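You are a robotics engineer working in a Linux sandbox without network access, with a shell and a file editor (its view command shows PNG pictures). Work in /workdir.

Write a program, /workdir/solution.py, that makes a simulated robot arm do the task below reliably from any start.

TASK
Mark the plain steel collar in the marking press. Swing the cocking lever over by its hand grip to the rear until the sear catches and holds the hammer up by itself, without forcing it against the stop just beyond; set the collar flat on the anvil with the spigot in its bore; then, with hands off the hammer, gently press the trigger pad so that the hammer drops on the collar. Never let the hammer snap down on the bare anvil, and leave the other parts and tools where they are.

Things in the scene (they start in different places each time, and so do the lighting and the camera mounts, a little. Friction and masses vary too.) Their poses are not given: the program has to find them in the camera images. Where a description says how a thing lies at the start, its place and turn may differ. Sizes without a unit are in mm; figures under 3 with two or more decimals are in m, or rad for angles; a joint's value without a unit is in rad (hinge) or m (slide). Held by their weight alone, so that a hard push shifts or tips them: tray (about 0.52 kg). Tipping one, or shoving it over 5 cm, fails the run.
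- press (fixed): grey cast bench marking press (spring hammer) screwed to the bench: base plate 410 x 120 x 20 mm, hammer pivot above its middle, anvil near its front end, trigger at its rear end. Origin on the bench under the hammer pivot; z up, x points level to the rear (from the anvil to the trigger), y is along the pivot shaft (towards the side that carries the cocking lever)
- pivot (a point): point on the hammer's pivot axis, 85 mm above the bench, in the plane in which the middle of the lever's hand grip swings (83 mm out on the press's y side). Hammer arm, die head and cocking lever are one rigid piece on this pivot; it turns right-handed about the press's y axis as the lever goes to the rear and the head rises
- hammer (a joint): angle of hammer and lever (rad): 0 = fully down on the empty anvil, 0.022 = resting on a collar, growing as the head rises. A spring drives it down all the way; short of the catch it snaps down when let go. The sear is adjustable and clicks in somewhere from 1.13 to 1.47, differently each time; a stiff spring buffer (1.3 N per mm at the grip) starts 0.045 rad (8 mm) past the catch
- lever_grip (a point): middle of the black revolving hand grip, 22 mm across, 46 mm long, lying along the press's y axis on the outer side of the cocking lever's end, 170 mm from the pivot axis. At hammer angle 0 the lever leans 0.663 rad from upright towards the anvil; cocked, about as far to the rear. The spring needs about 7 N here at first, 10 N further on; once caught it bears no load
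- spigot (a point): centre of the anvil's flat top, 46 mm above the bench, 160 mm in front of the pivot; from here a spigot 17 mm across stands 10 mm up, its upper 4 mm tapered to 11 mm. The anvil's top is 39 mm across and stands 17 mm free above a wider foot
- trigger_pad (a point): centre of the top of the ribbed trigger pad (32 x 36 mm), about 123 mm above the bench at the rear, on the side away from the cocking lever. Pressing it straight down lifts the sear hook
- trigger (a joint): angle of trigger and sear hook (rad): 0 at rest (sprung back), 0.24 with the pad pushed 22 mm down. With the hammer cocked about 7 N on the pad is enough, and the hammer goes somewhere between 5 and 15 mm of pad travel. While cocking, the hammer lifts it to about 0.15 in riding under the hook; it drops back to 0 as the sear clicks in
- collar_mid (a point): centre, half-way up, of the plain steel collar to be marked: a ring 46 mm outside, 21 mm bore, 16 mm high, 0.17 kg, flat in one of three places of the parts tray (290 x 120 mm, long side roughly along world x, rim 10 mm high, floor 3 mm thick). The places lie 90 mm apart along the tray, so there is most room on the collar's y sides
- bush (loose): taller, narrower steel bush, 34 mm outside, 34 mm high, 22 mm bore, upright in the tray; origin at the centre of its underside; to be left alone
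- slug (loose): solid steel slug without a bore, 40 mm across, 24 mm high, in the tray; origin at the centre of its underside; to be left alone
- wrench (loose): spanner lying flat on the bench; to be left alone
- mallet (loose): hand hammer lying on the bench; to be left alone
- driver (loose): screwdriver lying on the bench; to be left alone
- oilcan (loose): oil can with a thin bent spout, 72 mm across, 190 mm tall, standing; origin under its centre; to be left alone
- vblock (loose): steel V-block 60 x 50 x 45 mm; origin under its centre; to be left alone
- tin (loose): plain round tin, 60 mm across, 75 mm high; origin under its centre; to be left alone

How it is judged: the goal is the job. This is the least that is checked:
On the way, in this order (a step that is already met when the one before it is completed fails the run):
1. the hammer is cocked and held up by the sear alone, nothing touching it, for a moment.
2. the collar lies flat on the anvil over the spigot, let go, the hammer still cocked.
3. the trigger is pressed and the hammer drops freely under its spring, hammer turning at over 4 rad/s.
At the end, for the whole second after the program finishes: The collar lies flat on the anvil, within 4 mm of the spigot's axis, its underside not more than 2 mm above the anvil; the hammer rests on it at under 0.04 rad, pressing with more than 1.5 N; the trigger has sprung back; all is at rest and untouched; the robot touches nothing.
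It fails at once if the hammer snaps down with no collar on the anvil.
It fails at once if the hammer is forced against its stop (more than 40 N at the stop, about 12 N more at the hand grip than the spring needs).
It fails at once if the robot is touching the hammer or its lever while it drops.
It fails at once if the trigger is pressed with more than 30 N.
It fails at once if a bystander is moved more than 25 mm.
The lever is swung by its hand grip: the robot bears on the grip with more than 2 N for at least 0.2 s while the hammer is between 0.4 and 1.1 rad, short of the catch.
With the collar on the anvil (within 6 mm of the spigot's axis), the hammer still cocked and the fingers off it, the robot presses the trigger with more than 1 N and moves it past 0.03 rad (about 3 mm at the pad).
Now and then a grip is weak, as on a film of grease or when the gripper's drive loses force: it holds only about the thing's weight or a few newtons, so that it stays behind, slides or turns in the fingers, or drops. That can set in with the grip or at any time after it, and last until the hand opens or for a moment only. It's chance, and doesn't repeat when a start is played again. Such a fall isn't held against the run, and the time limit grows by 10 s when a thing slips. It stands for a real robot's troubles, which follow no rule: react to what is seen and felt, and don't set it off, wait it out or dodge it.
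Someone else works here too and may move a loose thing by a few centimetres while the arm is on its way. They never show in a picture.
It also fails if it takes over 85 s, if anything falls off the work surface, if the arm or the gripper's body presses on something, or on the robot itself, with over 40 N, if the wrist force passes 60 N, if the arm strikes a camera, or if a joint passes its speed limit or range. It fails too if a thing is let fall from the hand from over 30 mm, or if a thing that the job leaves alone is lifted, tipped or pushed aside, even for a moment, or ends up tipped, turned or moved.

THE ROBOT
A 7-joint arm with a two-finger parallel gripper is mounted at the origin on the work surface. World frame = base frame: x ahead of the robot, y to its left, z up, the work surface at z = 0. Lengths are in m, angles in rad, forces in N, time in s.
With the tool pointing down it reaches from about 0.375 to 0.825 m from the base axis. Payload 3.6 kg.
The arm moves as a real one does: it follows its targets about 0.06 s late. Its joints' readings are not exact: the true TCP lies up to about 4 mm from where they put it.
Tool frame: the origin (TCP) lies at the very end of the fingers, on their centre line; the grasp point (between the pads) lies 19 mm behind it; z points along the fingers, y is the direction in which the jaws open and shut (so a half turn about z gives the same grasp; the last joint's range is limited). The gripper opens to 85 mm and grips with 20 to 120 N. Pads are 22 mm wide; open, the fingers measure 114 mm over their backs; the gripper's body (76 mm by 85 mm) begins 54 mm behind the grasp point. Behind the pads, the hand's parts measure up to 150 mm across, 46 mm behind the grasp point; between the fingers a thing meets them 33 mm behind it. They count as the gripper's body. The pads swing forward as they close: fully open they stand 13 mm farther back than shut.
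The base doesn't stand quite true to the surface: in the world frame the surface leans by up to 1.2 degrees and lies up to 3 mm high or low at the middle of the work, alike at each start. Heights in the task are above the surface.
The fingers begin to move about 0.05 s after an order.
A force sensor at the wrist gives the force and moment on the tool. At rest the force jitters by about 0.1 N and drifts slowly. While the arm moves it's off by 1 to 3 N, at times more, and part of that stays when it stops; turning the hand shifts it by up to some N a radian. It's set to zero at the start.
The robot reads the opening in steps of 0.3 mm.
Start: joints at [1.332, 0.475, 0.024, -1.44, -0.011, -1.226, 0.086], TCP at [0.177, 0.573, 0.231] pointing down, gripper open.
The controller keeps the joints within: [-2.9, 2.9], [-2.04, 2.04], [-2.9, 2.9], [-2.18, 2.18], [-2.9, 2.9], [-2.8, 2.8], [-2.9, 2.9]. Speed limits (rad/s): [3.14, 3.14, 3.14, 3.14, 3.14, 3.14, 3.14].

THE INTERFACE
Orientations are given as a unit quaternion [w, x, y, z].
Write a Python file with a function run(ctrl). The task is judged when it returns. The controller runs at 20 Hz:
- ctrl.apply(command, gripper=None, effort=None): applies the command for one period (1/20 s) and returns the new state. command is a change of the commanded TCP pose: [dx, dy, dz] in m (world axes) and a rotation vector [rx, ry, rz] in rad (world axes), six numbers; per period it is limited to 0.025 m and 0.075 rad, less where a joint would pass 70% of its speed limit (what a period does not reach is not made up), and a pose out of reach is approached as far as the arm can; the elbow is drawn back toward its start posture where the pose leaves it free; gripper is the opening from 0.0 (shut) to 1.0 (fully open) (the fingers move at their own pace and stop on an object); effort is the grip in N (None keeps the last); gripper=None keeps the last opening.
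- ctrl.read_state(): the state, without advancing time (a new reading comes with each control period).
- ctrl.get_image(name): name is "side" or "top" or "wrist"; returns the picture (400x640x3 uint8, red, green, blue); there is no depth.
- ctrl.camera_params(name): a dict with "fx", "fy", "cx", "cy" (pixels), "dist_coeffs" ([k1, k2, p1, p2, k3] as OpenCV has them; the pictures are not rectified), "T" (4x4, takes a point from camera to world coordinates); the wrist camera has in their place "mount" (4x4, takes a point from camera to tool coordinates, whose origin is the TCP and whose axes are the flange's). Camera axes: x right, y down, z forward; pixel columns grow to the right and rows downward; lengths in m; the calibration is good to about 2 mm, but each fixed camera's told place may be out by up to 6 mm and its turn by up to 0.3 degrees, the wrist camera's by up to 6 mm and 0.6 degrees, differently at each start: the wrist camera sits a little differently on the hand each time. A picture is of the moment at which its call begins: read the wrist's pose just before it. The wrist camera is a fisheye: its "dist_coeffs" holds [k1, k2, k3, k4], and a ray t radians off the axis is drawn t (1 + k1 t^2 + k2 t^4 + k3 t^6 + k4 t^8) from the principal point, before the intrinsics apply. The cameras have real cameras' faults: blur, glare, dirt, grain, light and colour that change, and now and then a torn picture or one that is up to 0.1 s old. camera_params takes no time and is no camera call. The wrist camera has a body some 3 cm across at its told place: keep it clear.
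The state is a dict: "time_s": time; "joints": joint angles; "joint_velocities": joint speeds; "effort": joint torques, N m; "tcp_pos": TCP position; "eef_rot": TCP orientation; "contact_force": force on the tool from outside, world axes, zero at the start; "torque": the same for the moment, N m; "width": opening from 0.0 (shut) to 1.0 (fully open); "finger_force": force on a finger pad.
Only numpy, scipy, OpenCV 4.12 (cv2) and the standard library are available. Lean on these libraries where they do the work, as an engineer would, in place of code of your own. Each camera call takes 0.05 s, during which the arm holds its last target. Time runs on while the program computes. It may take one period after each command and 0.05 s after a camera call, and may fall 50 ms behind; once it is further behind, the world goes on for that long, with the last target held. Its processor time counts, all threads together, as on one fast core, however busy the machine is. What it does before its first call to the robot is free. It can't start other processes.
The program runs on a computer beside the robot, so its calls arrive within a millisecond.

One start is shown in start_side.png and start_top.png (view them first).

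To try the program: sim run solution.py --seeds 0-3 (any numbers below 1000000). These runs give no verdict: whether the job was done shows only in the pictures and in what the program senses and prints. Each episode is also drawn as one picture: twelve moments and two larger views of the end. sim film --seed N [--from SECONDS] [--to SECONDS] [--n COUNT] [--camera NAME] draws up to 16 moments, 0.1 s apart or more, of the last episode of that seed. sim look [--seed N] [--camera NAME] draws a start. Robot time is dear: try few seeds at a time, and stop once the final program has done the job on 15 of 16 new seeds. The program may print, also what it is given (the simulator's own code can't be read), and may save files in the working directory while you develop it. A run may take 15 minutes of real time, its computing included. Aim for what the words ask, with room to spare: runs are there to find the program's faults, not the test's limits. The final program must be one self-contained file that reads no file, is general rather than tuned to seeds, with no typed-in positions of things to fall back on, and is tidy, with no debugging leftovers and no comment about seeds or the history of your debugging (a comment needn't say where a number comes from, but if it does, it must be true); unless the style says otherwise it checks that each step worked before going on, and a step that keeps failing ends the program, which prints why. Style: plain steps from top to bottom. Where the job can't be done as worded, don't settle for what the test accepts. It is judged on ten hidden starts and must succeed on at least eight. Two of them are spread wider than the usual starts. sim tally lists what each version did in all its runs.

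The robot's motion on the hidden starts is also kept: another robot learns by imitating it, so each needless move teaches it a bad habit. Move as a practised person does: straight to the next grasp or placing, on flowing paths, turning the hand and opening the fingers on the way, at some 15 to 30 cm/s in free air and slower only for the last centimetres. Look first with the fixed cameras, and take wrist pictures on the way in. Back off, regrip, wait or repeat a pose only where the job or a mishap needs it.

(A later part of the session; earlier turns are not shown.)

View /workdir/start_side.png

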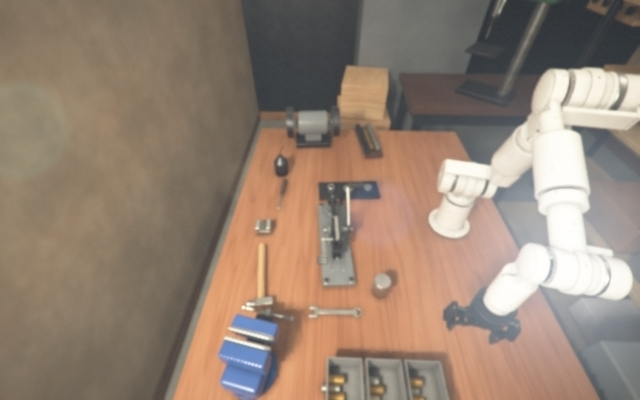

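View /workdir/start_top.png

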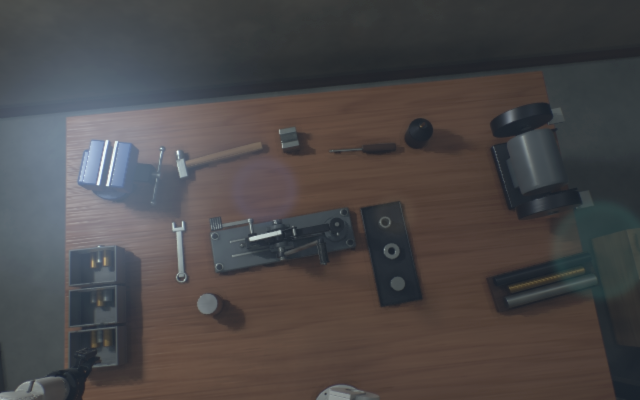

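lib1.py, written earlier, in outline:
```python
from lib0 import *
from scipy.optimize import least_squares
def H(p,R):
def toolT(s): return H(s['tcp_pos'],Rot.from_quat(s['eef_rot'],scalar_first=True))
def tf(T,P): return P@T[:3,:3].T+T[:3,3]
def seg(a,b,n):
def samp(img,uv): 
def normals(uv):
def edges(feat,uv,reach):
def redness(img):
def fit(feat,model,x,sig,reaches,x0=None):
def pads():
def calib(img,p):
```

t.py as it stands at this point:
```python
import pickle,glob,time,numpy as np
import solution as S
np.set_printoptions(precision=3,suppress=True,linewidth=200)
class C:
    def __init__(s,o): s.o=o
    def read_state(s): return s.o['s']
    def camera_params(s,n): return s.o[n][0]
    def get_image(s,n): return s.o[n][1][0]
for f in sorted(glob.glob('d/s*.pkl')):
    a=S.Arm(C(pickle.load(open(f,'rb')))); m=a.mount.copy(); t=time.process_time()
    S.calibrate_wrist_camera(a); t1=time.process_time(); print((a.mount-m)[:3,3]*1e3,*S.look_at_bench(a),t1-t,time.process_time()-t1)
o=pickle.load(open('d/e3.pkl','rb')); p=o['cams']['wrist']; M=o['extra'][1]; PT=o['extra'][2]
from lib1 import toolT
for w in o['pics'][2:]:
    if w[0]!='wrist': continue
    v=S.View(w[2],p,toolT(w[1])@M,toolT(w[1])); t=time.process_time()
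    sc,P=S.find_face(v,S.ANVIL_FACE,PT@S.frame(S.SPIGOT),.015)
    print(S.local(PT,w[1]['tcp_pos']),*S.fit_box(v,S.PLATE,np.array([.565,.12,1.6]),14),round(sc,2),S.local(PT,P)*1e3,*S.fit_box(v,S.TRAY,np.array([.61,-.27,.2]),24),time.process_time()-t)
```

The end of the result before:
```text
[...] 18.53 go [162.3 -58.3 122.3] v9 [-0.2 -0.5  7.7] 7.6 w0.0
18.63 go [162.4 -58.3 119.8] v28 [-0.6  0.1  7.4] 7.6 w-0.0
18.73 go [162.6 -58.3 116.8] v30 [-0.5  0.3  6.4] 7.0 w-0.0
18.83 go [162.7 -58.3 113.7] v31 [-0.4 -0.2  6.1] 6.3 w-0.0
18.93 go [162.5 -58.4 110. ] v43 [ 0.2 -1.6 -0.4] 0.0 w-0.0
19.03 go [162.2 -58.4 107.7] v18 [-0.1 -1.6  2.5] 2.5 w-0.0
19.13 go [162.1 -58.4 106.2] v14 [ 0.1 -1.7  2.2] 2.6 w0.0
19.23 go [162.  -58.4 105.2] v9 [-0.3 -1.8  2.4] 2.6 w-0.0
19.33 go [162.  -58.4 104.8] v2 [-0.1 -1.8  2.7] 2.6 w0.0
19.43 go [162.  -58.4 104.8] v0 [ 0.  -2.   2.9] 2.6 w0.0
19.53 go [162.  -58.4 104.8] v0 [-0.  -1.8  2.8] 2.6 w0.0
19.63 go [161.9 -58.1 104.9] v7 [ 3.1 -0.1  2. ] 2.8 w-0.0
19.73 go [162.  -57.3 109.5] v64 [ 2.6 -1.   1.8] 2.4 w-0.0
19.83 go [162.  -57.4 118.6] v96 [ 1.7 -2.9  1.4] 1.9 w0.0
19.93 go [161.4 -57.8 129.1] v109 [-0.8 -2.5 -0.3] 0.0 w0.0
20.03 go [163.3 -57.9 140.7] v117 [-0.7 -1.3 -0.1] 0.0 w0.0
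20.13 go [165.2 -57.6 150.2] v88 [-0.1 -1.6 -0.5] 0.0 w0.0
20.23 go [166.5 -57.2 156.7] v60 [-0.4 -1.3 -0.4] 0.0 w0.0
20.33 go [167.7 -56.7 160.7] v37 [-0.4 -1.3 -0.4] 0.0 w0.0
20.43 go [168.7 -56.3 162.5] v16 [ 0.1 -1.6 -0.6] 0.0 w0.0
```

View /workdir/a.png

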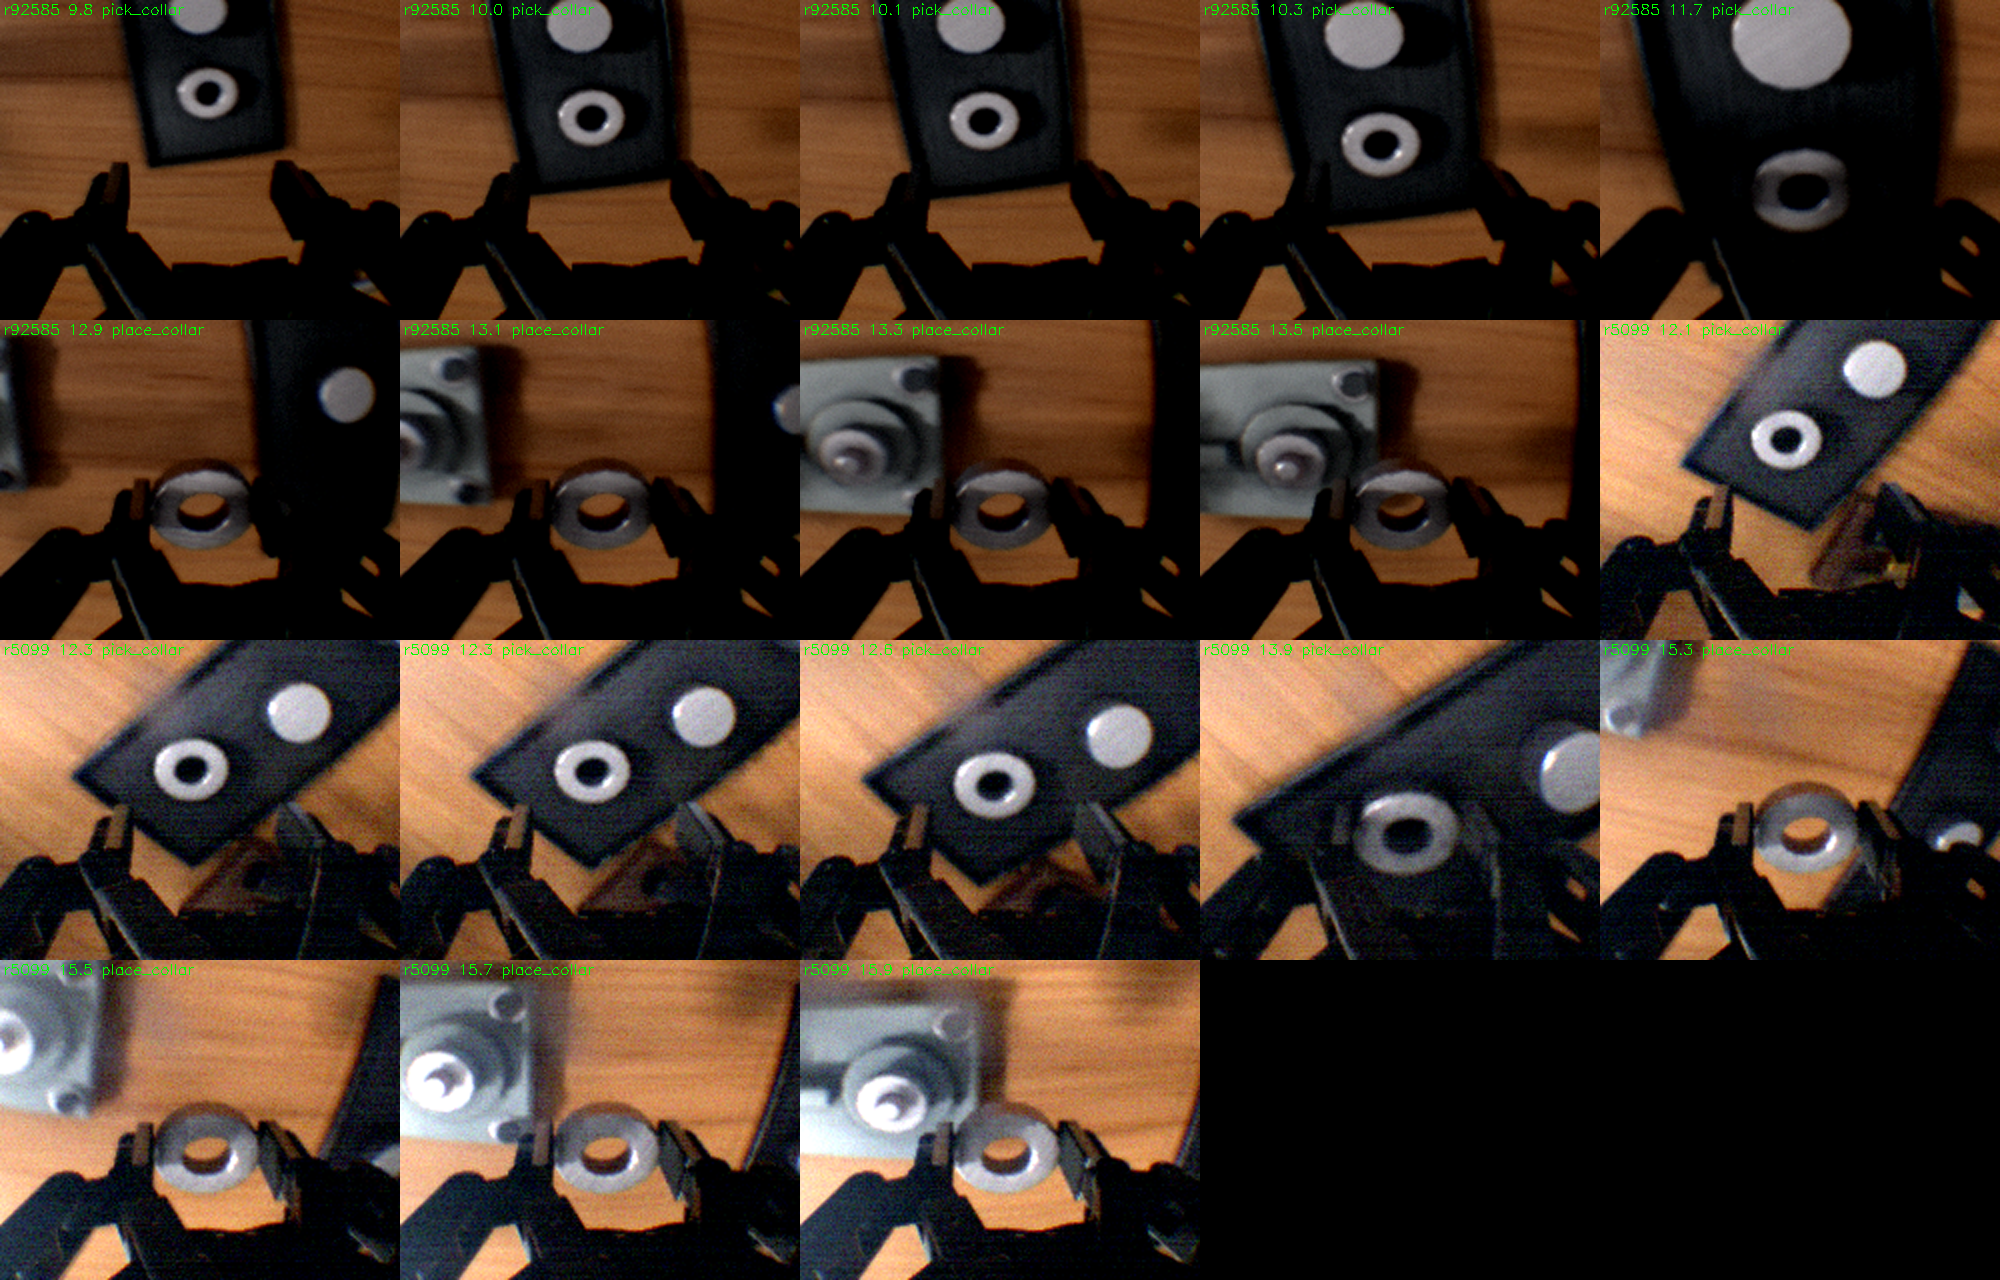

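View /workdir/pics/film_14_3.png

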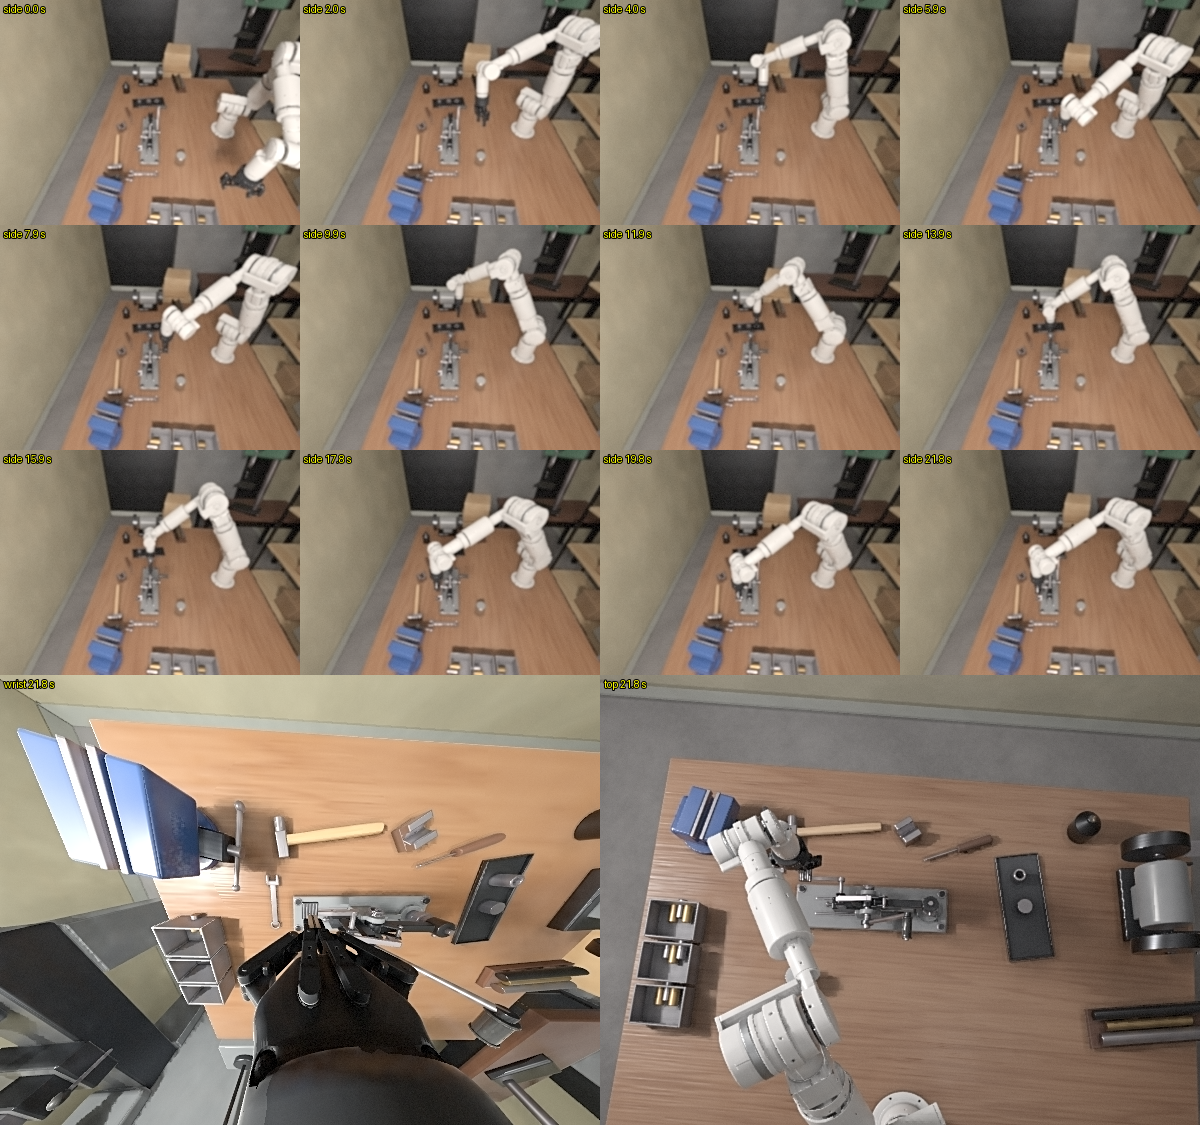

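```bash
cd /workdir; cat > t.py <<'E'
import pickle,cv2,numpy as np,solution as S
from lib1 import toolT
np.set_printoptions(precision=1,suppress=True,linewidth=200)
out=[]
for n in ('r92585','r5099'):
    o=pickle.load(open('d/%s.pkl'%n,'rb')); L=o['log']
    c=o['pics'][0][1]['tcp_pos']+np.cumsum([l['d'][:3] for l in L],0); p=np.array([l['tcp_pos'] for l in L]); t=np.array([l['time_s'] for l in L])
    F=np.array([np.linalg.norm(l['contact_force']) for l in L]); v=np.linalg.norm(np.gradient(c,axis=0),axis=1)/.05
    for lag in (.06,.065,.07):
      e=p-np.stack([np.interp(t-lag,t,c[:,i]) for i in range(3)],1)
      for v0 in (1,.05):
        w=(F<4)*(t>1.2)/(1+(v/v0)**2)+1e-9; m=np.cumsum(w[:,None]*e,0)/np.cumsum(w)[:,None]
        print(lag,v0,*[m[np.searchsorted(t,T)]*1e3 for T in (3,4,11,15,19)])
    for w in o['pics']:
        if w[0]=='wrist' and w[3] in('go','place_collar'):
            T=toolT(w[1]); V=S.View(w[2],o['cams']['wrist'],T@o['mount'],T); pl=o['press']@S.frame(S.SPIGOT)@S.frame((0,0,.016))
            r=[S.find_face(V,f,pl,.012) for f in (S.COLLAR_FACE,(.0225,))]
            hp=T@S.frame((0,0,-.014))
            print(w[3],[(round(s,2),S.local(pl,q)[:2]*1e3) for s,q in r],[round(S.find_face(V,f,hp,.012)[0],2) for f in (S.COLLAR_FACE,(.0225,))])
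            if w[3]=='go': out.append(cv2.resize(w[2][170:300,260:420,::-1],None,fx=4,fy=4,interpolation=cv2.INTER_CUBIC))
cv2.imwrite('a.png',np.vstack([np.hstack(out[:2]),np.hstack(out[2:4])]))
E
python3 t.py
```

View /workdir/a.png

```bash
cd /workdir; time (for s in $(seq 100 123); do sim look --seed $s --camera top >/dev/null; done); python3 -c "
import cv2,numpy as np
I=[cv2.imread('pics/look_%d.png'%s) for s in range(100,124)]; print(I[0].shape)
I=[cv2.resize(i,(640,400))[60:330,160:600] for i in I]
cv2.imwrite('b.png',np.vstack([np.hstack(I[i:i+4]) for i in range(0,24,4)]))"
```

View /workdir/b.png

```text
0.06 1 [ 3.1 -1.7  2.5] [ 3.5 -0.8  2.1] [ 3.6 -0.1  2.4] [3.8 0.4 2.1] [3.8 0.8 2.4]
0.06 0.05 [ 3.1 -1.2  2.5] [3.9 0.5 1.6] [3.8 0.8 1.3] [3.9 0.9 1.3] [3.9 0.8 1.4]
0.065 1 [ 3.7 -2.8  2.5] [ 3.8 -1.4  2. ] [ 3.8 -0.7  2.3] [3.9 0.1 2.1] [3.9 0.7 2.4]
0.065 0.05 [ 3.7 -2.3  2.5] [3.9 0.4 1.3] [3.8 0.7 1.2] [3.9 0.9 1.3] [3.9 0.9 1.4]
0.07 1 [ 4.3 -3.9  2.6] [ 4.2 -2.   1.9] [ 4.  -1.2  2.1] [ 4.1 -0.2  2. ] [4.  0.6 2.4]
0.07 0.05 [ 4.2 -3.3  2.6] [4.  0.4 1.1] [3.9 0.6 1.1] [4.  0.9 1.2] [3.9 0.9 1.3]
place_collar [(0.21, array([-11. ,  -1.9])), (0.25, array([-11.5,   0.5]))] [0.57, 0.55]
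place_collar [(0.2, array([-7.1, -2.3])), (0.22, array([-6.1, -0.5]))] [0.54, 0.52]
place_collar [(0.15, array([-3.1, -2.4])), (0.22, array([11.5, 10.3]))] [0.5, 0.45]
place_collar [(0.2, array([5.7, 8.9])), (0.29, array([ 7.7, 11.5]))] [0.52, 0.44]
go [(0.36, array([0.6, 0.1])), (0.33, array([2.3, 1.3]))] [0.37, 0.35]
go [(0.34, array([-1.6, -0.3])), (0.22, array([-1.8, -1.7]))] [0.36, 0.37]
0.06 1 [ 3.1 -1.6  2.4] [ 3.1 -0.9  2.2] [ 3.3 -0.4  2.2] [ 3.6 -0.   2.2] [3.7 0.1 2.2]
0.06 0.05 [ 3.1 -1.5  2.4] [3.4 0.1 1.9] [3.8 0.8 1.1] [3.9 0.5 1.6] [3.9 0.5 1.6]
0.065 1 [ 3.6 -2.8  2.4] [ 3.5 -1.7  2.2] [ 3.5 -1.1  2.1] [ 3.7 -0.4  2.2] [ 3.8 -0.2  2.2]
0.065 0.05 [ 3.6 -2.7  2.5] [ 3.5 -0.2  1.7] [3.8 0.7 1. ] [3.9 0.5 1.5] [3.9 0.4 1.4]
0.07 1 [ 4.1 -4.   2.5] [ 3.8 -2.6  2.1] [ 3.8 -1.8  2.1] [ 3.9 -0.7  2.1] [ 4.  -0.5  2.2]
0.07 0.05 [ 4.1 -3.9  2.5] [ 3.7 -0.5  1.4] [3.9 0.7 0.8] [3.9 0.5 1.3] [3.9 0.4 1.3]
place_collar [(0.26, array([-6. , -4.4])), (0.27, array([-6.5, -7.7]))] [0.51, 0.55]
place_collar [(0.24, array([-2.7, -6.8])), (0.33, array([-2.5, -8. ]))] [0.54, 0.58]
place_collar [(0.18, array([ 3.3, -9.1])), (0.24, array([ 10.2, -10.5]))] [0.55, 0.55]
place_collar [(0.18, array([-3.7, -6.3])), (0.27, array([  4. , -11.5]))] [0.52, 0.49]
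go [(0.42, array([3. , 0.4])), (0.37, array([3.1, 1.2]))] [0.4, 0.34]
go [(0.42, array([3.3, 0.3])), (0.36, array([3.2, 1.4]))] [0.34, 0.37]
```

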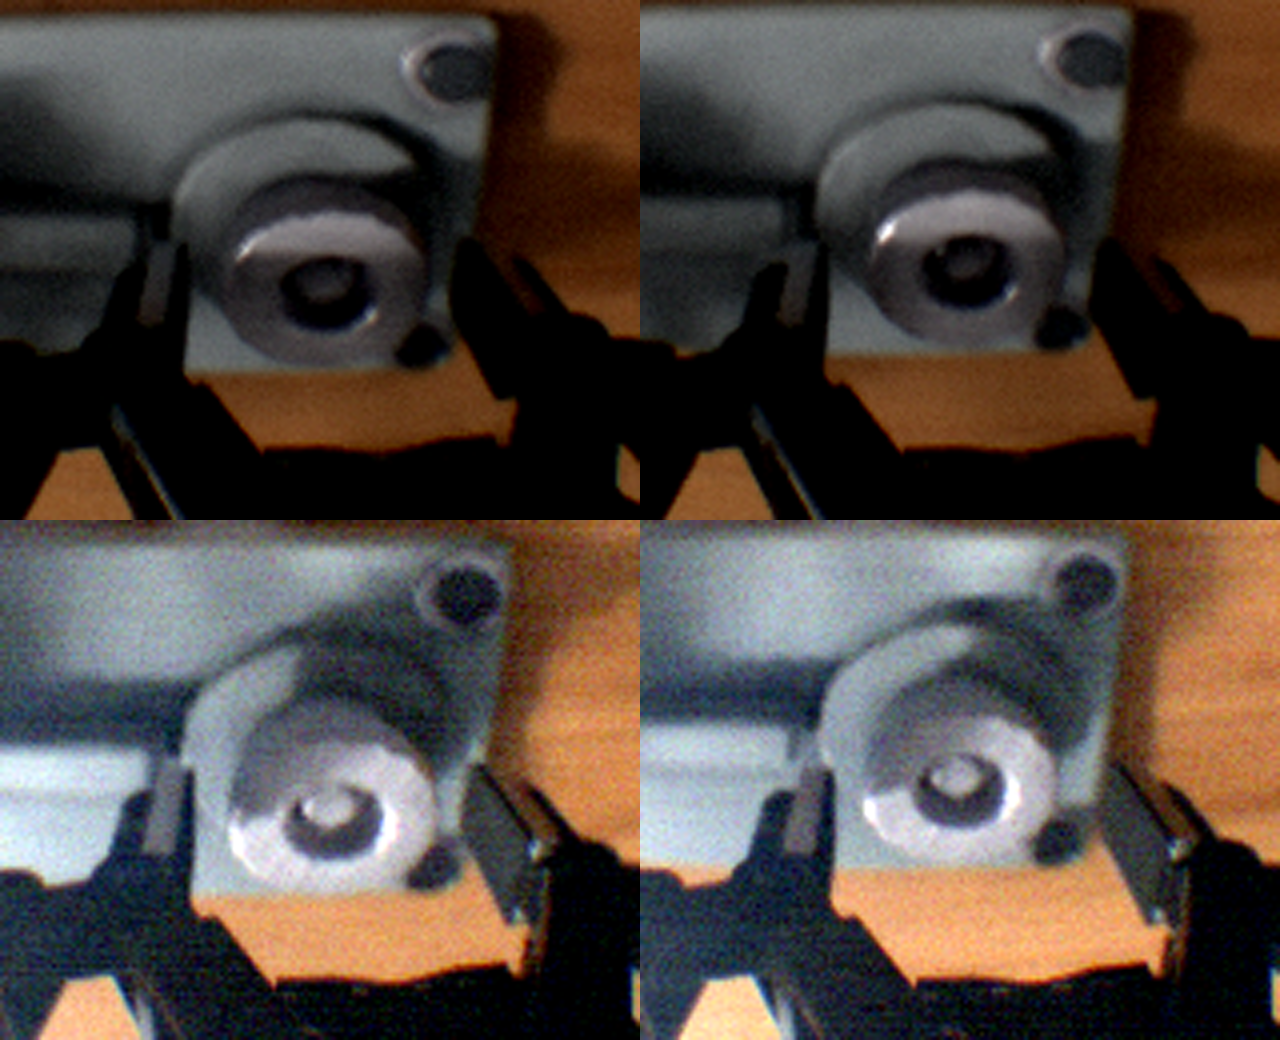

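```text

real	1m50.438s
user	0m1.130s
sys	0m0.348s
[ WARN:0@0.016] global loadsave.cpp:275 findDecoder imread_('pics/look_100.png'): can't open/read file: check file path/integrity
[ WARN:0@0.016] global loadsave.cpp:275 findDecoder imread_('pics/look_101.png'): can't open/read file: check file path/integrity
[ WARN:0@0.016] global loadsave.cpp:275 findDecoder imread_('pics/look_102.png'): can't open/read file: check file path/integrity
[ WARN:0@0.016] global loadsave.cpp:275 findDecoder imread_('pics/look_103.png'): can't open/read file: check file path/integrity
[ WARN:0@0.016] global loadsave.cpp:275 findDecoder imread_('pics/look_104.png'): can't open/read file: check file path/integrity
[ WARN:0@0.016] global loadsave.cpp:275 findDecoder imread_('pics/look_105.png'): can't open/read file: check file path/integrity
[ WARN:0@0.016] global loadsave.cpp:275 findDecoder imread_('pics/look_106.png'): can't open/read file: check file path/integrity
[ WARN:0@0.016] global loadsave.cpp:275 findDecoder imread_('pics/look_107.png'): can't open/read file: check file path/integrity
[ WARN:0@0.016] global loadsave.cpp:275 findDecoder imread_('pics/look_108.png'): can't open/read file: check file path/integrity
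[ WARN:0@0.016] global loadsave.cpp:275 findDecoder imread_('pics/look_109.png'): can't open/read file: check file path/integrity
[ WARN:0@0.016] global loadsave.cpp:275 findDecoder imread_('pics/look_110.png'): can't open/read file: check file path/integrity
[ WARN:0@0.016] global loadsave.cpp:275 findDecoder imread_('pics/look_111.png'): can't open/read file: check file path/integrity
[ WARN:0@0.016] global loadsave.cpp:275 findDecoder imread_('pics/look_112.png'): can't open/read file: check file path/integrity
[ WARN:0@0.016] global loadsave.cpp:275 findDecoder imread_('pics/look_113.png'): can't open/read file: check file path/integrity
[ WARN:0@0.016] global loadsave.cpp:275 findDecoder imread_('pics/look_114.png'): can't open/read file: check file path/integrity
[ WARN:0@0.016] global loadsave.cpp:275 findDecoder imread_('pics/look_115.png'): can't open/read file: check file path/integrity
[ WARN:0@0.016] global loadsave.cpp:275 findDecoder imread_('pics/look_116.png'): can't open/read file: check file path/integrity
[ WARN:0@0.016] global loadsave.cpp:275 findDecoder imread_('pics/look_117.png'): can't open/read file: check file path/integrity
[ WARN:0@0.016] global loadsave.cpp:275 findDecoder imread_('pics/look_118.png'): can't open/read file: check file path/integrity
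[ WARN:0@0.016] global loadsave.cpp:275 findDecoder imread_('pics/look_119.png'): can't open/read file: check file path/integrity
[ WARN:0@0.016] global loadsave.cpp:275 findDecoder imread_('pics/look_120.png'): can't open/read file: check file path/integrity
[ WARN:0@0.016] global loadsave.cpp:275 findDecoder imread_('pics/look_121.png'): can't open/read file: check file path/integrity
[ WARN:0@0.016] global loadsave.cpp:275 findDecoder imread_('pics/look_122.png'): can't open/read file: check file path/integrity
[ WARN:0@0.016] global loadsave.cpp:275 findDecoder imread_('pics/look_123.png'): can't open/read file: check file path/integrity
Traceback (most recent call last):
  File "<string>", line 3, in <module>
    I=[cv2.imread('pics/look_%d.png'%s) for s in range(100,124)]; print(I[0].shape)
                                                                        ^^^^^^^^^^
AttributeError: 'NoneType' object has no attribute 'shape'
```

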